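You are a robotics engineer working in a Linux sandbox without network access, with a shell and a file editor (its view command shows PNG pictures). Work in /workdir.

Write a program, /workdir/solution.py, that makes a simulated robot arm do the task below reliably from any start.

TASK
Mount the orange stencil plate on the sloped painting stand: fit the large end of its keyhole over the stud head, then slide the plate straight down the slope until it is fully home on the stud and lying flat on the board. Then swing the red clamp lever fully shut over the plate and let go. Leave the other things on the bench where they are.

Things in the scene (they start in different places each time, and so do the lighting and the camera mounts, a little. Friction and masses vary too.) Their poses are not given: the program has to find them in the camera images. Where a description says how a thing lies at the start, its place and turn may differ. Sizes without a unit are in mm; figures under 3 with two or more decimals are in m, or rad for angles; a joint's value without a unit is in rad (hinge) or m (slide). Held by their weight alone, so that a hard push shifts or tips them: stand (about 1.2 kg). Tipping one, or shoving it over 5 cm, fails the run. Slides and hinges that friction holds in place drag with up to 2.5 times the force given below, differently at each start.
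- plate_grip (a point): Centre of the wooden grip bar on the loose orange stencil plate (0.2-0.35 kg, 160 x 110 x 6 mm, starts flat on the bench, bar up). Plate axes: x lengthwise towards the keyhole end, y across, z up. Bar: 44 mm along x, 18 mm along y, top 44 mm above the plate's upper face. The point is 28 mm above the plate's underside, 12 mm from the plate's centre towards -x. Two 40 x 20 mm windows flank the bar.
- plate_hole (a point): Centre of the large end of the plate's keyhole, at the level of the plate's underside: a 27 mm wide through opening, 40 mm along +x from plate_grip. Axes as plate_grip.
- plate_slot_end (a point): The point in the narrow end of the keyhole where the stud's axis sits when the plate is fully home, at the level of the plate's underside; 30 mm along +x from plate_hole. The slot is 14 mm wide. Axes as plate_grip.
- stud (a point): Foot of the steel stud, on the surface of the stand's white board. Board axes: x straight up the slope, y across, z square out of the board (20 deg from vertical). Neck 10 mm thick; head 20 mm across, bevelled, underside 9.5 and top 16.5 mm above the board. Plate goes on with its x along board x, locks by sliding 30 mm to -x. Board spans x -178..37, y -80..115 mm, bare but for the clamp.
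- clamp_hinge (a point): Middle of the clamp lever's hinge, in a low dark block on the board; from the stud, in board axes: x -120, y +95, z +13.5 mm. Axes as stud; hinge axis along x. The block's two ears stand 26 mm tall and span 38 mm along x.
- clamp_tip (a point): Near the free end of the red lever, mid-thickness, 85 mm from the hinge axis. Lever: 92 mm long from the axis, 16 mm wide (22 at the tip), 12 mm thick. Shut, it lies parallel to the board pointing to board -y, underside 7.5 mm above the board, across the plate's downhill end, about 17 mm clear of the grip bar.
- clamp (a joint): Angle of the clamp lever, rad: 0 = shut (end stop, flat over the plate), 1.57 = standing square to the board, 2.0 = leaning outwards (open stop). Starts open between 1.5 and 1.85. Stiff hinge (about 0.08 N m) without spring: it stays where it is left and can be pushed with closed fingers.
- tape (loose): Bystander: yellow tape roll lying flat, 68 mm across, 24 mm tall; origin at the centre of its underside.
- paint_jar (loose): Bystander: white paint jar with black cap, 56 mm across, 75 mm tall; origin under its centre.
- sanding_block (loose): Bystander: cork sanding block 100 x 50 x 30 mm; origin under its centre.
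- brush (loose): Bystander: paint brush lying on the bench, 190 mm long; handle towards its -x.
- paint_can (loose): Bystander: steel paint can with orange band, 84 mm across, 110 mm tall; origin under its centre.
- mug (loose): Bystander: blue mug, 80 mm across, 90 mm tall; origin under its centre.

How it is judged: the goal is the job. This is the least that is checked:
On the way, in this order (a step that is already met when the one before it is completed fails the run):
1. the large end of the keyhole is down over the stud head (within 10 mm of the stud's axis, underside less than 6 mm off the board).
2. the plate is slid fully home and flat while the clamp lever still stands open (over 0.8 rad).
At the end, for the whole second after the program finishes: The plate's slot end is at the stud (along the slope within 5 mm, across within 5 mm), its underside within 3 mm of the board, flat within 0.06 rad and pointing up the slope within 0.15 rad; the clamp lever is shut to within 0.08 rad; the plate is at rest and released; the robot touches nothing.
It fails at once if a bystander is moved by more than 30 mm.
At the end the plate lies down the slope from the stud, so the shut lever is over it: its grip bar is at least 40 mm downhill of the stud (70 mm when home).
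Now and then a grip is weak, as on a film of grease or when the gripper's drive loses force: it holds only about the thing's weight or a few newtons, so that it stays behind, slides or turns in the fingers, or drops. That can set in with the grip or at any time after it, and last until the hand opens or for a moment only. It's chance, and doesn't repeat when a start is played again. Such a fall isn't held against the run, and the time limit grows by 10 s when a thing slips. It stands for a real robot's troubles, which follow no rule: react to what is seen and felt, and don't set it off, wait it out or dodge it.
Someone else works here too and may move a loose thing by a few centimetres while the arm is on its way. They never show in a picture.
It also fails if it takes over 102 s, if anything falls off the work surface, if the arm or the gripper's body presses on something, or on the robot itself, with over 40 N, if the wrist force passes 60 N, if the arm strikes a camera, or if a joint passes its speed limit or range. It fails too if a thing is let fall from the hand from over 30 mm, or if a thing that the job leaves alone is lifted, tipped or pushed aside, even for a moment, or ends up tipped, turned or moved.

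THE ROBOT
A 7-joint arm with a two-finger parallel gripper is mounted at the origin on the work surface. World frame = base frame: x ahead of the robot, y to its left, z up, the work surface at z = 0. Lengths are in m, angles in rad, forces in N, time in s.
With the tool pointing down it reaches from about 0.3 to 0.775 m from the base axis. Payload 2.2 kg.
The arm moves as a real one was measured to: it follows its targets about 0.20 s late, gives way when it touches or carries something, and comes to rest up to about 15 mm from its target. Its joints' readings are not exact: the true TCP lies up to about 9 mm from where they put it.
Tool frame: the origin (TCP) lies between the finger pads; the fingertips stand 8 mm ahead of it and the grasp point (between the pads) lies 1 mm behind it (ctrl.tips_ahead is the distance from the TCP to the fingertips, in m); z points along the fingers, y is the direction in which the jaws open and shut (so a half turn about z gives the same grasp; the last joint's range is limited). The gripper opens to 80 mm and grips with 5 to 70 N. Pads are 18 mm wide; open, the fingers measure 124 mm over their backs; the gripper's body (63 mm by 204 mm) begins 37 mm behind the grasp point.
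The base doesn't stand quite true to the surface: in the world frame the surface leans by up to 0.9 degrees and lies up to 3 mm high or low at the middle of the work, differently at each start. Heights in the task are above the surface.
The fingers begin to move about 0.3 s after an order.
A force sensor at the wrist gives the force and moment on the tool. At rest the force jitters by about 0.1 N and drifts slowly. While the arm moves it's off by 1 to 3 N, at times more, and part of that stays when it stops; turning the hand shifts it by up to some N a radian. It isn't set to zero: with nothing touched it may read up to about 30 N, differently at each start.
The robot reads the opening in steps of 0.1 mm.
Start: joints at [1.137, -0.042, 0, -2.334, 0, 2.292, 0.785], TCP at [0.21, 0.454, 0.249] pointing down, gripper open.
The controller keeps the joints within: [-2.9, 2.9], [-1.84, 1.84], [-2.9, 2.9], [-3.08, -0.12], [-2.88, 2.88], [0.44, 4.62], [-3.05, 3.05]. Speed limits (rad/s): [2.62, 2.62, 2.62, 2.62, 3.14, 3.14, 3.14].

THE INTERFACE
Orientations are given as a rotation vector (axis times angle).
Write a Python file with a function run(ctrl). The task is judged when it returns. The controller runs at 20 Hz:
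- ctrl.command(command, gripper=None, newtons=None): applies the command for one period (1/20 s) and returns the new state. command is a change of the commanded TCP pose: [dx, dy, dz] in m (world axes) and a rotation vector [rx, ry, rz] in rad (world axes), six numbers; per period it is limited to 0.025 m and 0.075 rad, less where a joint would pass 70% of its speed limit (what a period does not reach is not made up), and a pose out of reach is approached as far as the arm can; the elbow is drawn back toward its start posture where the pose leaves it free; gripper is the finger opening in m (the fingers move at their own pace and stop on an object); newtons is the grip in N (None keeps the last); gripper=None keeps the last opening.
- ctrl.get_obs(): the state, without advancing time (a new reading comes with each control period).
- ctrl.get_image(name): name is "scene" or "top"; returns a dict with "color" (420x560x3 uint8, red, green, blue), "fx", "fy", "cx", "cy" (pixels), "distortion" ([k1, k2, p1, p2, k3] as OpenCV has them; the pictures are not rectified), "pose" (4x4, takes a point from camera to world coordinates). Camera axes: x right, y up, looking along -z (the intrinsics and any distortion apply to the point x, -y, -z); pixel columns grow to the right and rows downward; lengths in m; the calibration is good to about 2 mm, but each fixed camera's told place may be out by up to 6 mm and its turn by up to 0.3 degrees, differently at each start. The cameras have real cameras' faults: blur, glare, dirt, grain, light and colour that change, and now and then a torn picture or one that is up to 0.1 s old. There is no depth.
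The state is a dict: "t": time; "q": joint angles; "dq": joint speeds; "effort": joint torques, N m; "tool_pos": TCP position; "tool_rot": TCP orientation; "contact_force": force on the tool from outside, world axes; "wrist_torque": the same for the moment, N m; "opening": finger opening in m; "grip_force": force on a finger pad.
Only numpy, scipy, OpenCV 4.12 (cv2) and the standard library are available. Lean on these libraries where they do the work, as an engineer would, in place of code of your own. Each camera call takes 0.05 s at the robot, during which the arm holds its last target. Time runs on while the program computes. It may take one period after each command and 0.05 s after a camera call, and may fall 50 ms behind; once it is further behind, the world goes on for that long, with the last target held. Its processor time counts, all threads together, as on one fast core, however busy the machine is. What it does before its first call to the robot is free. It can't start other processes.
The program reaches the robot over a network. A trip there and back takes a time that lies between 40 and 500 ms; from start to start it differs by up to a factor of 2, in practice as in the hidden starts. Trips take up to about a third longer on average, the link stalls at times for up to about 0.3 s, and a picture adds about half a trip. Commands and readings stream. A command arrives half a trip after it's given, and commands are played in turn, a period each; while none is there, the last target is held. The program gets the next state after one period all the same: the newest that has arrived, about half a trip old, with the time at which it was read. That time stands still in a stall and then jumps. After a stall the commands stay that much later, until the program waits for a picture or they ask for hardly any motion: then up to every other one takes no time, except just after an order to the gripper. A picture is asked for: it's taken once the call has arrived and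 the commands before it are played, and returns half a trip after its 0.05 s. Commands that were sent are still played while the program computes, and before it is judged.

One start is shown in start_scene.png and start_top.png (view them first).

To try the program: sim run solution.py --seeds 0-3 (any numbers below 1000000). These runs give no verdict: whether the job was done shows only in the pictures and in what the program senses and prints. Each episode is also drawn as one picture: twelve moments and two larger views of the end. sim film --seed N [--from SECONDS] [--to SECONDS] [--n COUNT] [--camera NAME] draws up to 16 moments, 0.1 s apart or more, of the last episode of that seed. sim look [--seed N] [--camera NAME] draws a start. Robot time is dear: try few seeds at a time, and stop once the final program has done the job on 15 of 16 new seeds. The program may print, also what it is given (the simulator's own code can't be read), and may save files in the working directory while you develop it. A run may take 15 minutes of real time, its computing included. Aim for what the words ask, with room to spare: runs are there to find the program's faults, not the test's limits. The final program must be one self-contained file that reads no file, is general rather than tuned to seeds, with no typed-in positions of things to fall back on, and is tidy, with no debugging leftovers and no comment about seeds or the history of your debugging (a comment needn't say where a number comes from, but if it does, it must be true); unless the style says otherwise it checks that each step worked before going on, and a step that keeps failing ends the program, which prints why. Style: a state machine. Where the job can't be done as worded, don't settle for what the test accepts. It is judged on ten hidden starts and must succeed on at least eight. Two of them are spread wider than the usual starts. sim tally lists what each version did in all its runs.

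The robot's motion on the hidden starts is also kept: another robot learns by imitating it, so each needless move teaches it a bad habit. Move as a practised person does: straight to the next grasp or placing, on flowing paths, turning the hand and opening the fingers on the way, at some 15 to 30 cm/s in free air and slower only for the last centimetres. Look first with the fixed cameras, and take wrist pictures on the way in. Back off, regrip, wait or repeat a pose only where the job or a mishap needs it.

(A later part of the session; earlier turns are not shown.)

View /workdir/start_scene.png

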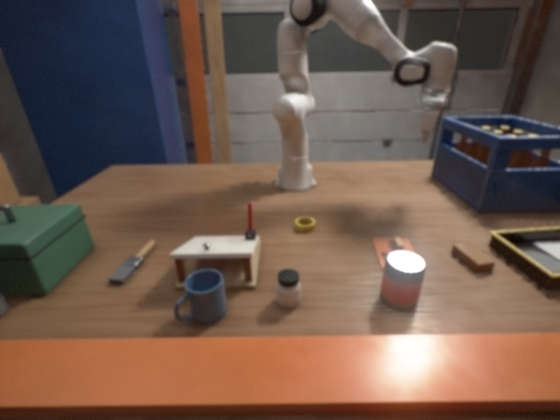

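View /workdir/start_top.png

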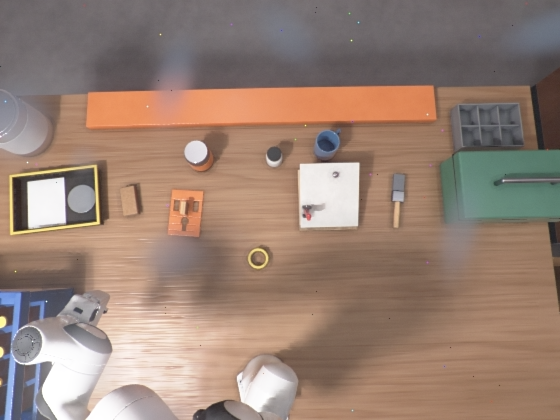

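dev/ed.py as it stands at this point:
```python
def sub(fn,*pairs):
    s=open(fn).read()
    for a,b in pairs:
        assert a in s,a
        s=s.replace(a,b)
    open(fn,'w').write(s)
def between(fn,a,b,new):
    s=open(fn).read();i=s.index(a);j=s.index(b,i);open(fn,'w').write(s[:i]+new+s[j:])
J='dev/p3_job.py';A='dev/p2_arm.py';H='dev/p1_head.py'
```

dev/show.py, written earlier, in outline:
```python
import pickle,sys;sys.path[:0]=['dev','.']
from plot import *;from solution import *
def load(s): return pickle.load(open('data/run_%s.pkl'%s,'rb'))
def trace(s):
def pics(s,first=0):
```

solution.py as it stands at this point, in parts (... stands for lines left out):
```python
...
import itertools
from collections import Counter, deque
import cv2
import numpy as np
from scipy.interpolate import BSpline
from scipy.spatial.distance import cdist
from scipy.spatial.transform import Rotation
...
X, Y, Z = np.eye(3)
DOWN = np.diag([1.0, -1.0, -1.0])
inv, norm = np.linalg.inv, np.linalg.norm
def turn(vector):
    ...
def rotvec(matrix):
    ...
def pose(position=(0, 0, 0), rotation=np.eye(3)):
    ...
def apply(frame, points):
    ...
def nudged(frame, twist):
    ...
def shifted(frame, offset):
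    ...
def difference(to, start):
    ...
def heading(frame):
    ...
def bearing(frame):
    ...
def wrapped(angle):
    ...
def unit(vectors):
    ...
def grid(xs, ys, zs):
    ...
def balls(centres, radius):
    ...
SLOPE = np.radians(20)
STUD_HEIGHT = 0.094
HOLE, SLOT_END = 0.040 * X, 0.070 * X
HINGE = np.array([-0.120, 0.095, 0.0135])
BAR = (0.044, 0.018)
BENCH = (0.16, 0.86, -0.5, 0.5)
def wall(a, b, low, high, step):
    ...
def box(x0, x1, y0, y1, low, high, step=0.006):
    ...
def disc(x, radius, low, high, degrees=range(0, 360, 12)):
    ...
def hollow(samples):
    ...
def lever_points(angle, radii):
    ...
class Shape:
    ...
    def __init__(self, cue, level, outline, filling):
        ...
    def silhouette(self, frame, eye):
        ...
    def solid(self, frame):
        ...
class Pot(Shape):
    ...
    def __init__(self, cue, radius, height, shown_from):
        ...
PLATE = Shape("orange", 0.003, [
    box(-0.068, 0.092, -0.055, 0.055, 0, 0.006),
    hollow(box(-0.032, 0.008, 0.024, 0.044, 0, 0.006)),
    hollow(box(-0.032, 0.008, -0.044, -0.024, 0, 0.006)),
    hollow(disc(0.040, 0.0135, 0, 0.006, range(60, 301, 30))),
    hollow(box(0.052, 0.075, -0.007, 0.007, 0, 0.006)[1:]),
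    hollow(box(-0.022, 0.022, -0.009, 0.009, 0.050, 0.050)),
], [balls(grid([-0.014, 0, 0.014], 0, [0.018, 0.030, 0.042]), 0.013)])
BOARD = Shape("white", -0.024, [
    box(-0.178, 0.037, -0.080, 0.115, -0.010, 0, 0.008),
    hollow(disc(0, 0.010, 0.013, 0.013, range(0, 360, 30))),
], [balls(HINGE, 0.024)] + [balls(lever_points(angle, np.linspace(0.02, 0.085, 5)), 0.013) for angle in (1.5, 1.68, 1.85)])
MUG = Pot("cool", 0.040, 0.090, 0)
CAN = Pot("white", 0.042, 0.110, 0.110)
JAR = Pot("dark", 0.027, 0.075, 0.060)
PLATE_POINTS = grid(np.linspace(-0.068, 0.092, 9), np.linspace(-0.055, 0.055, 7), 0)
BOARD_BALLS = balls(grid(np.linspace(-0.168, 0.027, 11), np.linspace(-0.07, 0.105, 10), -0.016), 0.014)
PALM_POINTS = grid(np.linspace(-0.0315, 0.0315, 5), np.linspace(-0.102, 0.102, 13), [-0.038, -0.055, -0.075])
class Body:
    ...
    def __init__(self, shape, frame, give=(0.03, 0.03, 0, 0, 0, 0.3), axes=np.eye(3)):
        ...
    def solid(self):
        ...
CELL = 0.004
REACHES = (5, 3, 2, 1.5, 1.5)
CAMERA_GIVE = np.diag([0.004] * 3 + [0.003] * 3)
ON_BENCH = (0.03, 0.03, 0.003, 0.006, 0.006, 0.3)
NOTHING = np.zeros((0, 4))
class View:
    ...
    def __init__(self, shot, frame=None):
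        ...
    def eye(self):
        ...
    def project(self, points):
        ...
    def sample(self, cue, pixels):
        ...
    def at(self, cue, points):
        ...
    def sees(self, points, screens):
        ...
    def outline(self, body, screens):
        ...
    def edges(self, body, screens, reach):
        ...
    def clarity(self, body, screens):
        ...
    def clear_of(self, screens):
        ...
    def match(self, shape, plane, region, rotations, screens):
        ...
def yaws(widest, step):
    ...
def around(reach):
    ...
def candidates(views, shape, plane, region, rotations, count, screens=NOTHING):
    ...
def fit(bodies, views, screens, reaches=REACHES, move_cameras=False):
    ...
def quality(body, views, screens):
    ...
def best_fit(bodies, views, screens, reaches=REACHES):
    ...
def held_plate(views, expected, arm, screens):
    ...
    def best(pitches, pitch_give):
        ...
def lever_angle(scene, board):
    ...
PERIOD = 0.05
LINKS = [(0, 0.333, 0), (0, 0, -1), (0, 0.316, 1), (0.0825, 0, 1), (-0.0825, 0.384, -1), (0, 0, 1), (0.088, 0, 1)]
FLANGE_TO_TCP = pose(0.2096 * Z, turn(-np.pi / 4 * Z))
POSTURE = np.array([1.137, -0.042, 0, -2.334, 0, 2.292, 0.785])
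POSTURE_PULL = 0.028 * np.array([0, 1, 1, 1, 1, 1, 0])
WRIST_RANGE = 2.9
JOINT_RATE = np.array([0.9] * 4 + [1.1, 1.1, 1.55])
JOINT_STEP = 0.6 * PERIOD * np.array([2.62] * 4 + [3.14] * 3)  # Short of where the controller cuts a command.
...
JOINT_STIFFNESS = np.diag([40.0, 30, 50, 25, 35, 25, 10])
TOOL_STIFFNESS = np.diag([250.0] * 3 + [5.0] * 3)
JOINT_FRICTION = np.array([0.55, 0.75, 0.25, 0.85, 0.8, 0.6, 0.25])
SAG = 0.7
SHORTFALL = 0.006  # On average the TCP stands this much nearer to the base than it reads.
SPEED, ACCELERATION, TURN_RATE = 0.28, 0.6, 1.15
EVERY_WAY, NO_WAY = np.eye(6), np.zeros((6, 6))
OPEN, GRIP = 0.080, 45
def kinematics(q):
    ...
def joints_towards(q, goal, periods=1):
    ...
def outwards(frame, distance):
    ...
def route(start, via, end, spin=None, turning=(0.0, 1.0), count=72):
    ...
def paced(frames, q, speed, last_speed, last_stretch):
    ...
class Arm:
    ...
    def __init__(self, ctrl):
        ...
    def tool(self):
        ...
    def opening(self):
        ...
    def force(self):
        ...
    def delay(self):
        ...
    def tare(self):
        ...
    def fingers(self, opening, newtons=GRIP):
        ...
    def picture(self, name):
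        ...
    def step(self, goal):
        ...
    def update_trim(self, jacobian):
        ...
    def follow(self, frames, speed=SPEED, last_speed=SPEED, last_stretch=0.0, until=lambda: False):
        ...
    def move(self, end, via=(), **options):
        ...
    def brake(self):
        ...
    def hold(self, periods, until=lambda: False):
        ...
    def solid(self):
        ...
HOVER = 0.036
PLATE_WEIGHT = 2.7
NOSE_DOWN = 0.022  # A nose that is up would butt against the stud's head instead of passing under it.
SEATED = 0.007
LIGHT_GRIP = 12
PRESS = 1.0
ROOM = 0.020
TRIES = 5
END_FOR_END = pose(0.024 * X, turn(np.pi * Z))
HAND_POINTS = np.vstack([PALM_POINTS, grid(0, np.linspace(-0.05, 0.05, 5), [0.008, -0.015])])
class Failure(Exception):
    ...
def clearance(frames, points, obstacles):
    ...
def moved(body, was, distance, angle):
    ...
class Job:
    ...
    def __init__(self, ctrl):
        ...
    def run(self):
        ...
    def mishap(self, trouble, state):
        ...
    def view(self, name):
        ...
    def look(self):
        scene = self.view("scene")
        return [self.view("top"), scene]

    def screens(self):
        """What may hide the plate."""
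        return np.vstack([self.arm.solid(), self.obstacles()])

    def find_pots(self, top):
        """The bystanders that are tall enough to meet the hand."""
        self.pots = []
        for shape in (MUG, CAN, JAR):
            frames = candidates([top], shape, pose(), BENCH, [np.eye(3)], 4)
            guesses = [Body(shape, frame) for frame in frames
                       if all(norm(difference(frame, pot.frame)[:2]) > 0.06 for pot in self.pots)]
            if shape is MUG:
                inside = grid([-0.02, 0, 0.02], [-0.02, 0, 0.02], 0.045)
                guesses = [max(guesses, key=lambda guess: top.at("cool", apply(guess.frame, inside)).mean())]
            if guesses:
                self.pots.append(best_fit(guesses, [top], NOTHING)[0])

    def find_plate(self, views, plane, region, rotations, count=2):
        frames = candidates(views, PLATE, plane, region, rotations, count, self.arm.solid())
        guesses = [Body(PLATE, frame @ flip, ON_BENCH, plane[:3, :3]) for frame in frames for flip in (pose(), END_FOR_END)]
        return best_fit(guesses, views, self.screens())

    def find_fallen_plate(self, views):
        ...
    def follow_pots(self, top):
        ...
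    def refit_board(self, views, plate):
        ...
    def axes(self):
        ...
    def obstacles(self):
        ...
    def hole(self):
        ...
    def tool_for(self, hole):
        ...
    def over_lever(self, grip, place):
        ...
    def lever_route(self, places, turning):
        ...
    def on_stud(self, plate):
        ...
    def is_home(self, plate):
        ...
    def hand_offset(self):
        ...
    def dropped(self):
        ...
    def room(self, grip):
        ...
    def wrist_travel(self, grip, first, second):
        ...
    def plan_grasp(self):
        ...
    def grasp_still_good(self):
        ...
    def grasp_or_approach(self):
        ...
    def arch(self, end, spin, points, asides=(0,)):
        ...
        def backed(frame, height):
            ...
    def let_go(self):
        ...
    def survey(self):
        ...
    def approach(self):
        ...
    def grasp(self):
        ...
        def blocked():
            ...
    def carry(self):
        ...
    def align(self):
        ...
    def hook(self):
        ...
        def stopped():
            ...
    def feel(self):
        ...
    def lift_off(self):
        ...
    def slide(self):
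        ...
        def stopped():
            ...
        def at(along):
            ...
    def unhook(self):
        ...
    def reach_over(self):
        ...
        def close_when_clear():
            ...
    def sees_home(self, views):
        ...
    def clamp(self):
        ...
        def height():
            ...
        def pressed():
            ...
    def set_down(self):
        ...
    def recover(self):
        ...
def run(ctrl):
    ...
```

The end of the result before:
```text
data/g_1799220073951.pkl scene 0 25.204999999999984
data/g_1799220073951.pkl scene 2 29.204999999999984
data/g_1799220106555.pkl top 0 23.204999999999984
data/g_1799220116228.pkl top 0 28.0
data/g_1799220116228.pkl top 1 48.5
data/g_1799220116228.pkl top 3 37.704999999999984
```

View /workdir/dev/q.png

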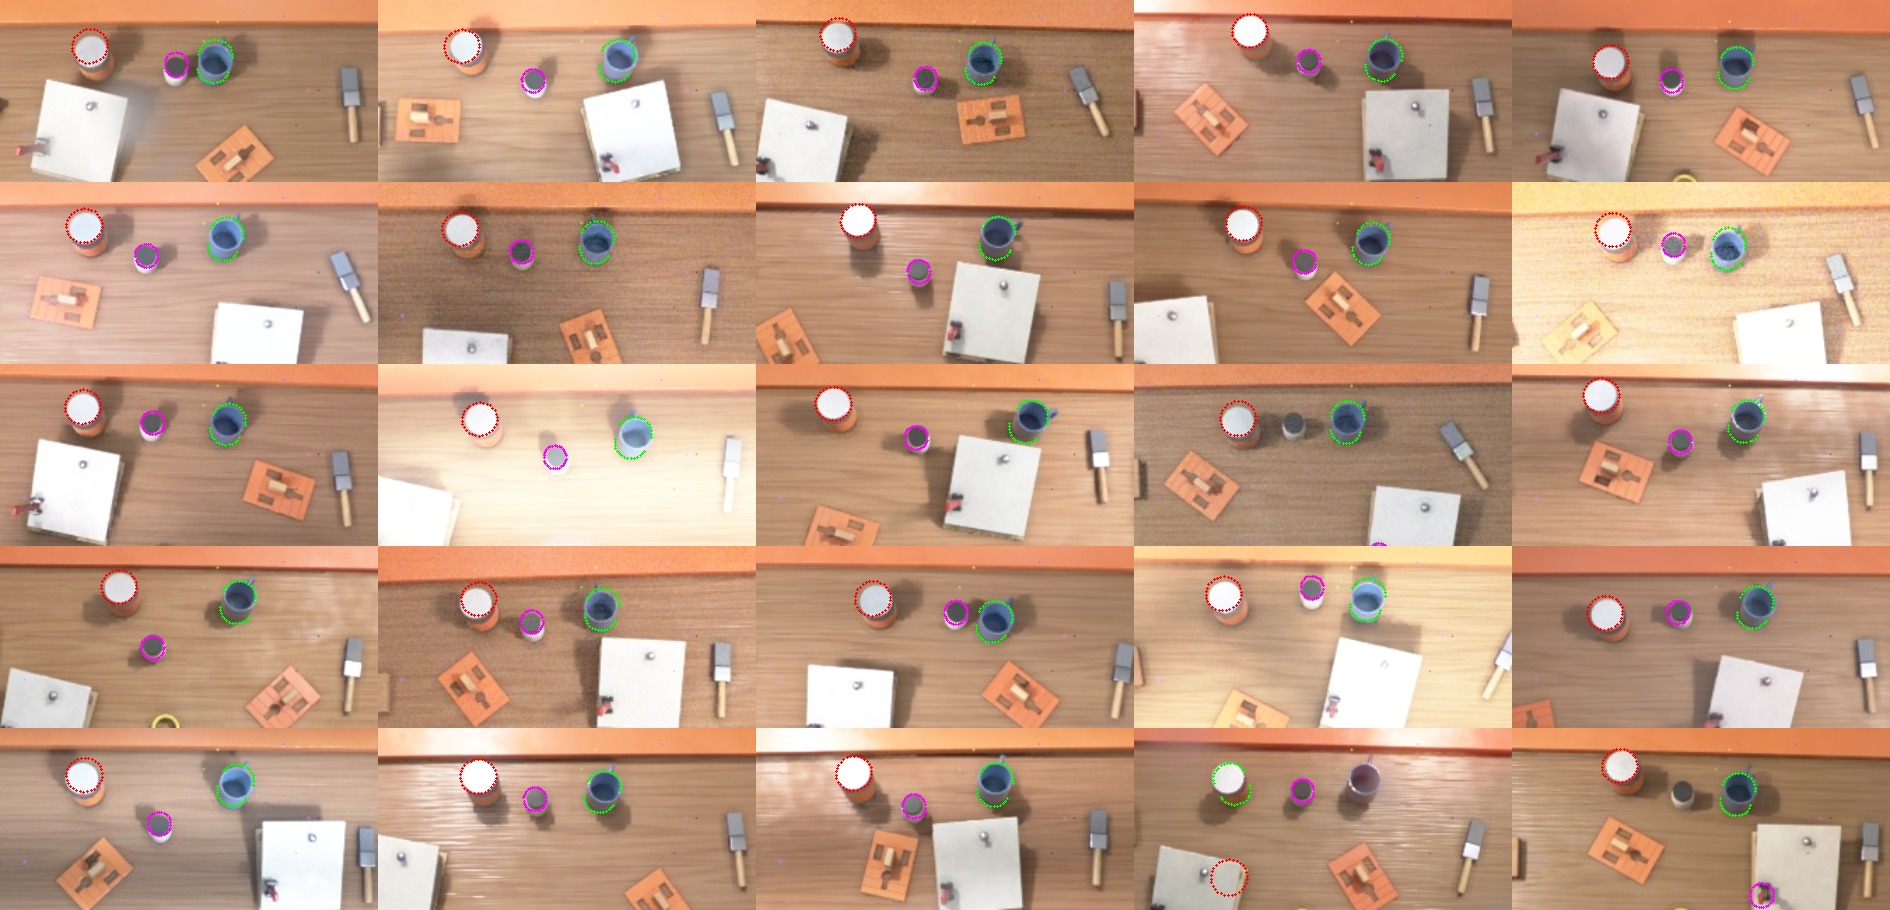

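```bash
cd /workdir; python - <<'E'
import sys;sys.path.insert(0,'dev')
from ed import *
between(J,"    def find_pots","    def find_plate",'''    def find_pots(self, top):
        """The bystanders that are tall enough to meet the hand."""
        self.pots = []
        for shape in (CAN, MUG, JAR):
            frames = candidates([top], shape, pose(), BENCH, [np.eye(3)], 3, self.screens())
            found = [best_fit([Body(shape, frame)], [top], NOTHING) for frame in frames]
            clearest = max(seen for _, seen in found)
            if shape is CAN:  # The mug is as round and as wide, but darker inside than the can's lid.
                lid = grid([-0.02, 0, 0.02], [-0.02, 0, 0.02], shape.level)
                found = [(pot, -top.at("dark", apply(pot.frame, lid)).mean()) for pot, seen in found if seen >= 0.65 * clearest]
            self.pots.append(max(found, key=lambda pair: pair[1])[0])

''')
sub(J,("            clearest = max(seen for _, seen in found)","            clearest = max(abs(seen) for _, seen in found)"),("if seen >= 0.65","if abs(seen) >= 0.65"))
E
cat dev/p1_head.py dev/p2_arm.py dev/p3_job.py > solution.py
cat > dev/pots.py <<'E'
import sys,glob;sys.path[:0]=['dev','.']
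from show import *
class C:
    def __init__(s,L): s.L=L
    def get_obs(s): return dict(s.L['pics'][0][2])
    def get_image(s,n): return s.L['pics'][n=='top'][1]
T=[]
for s in sys.argv[1:]:
    L=load(s);j=Job(C(L));j.survey();v=View(L['pics'][1][1],j.cameras['top']);im=cv2.resize(L['pics'][1][1]['color'][110:240,150:420,::-1],None,fx=1.4,fy=1.4)
    for p,c in zip(j.pots,((0,0,255),(0,255,0),(255,0,255))):
        for u in v.project(p.shape.silhouette(p.frame,v.eye)[0])[0]:cv2.circle(im,tuple(((u-[150,110]+.5)*1.4).astype(int)),1,c,-1)
    T.append(im)
tile(T,'dev/q.png',5)
E
python dev/pots.py {0..24} >/dev/null
```

View /workdir/dev/q.png

View /workdir/dev/z.png

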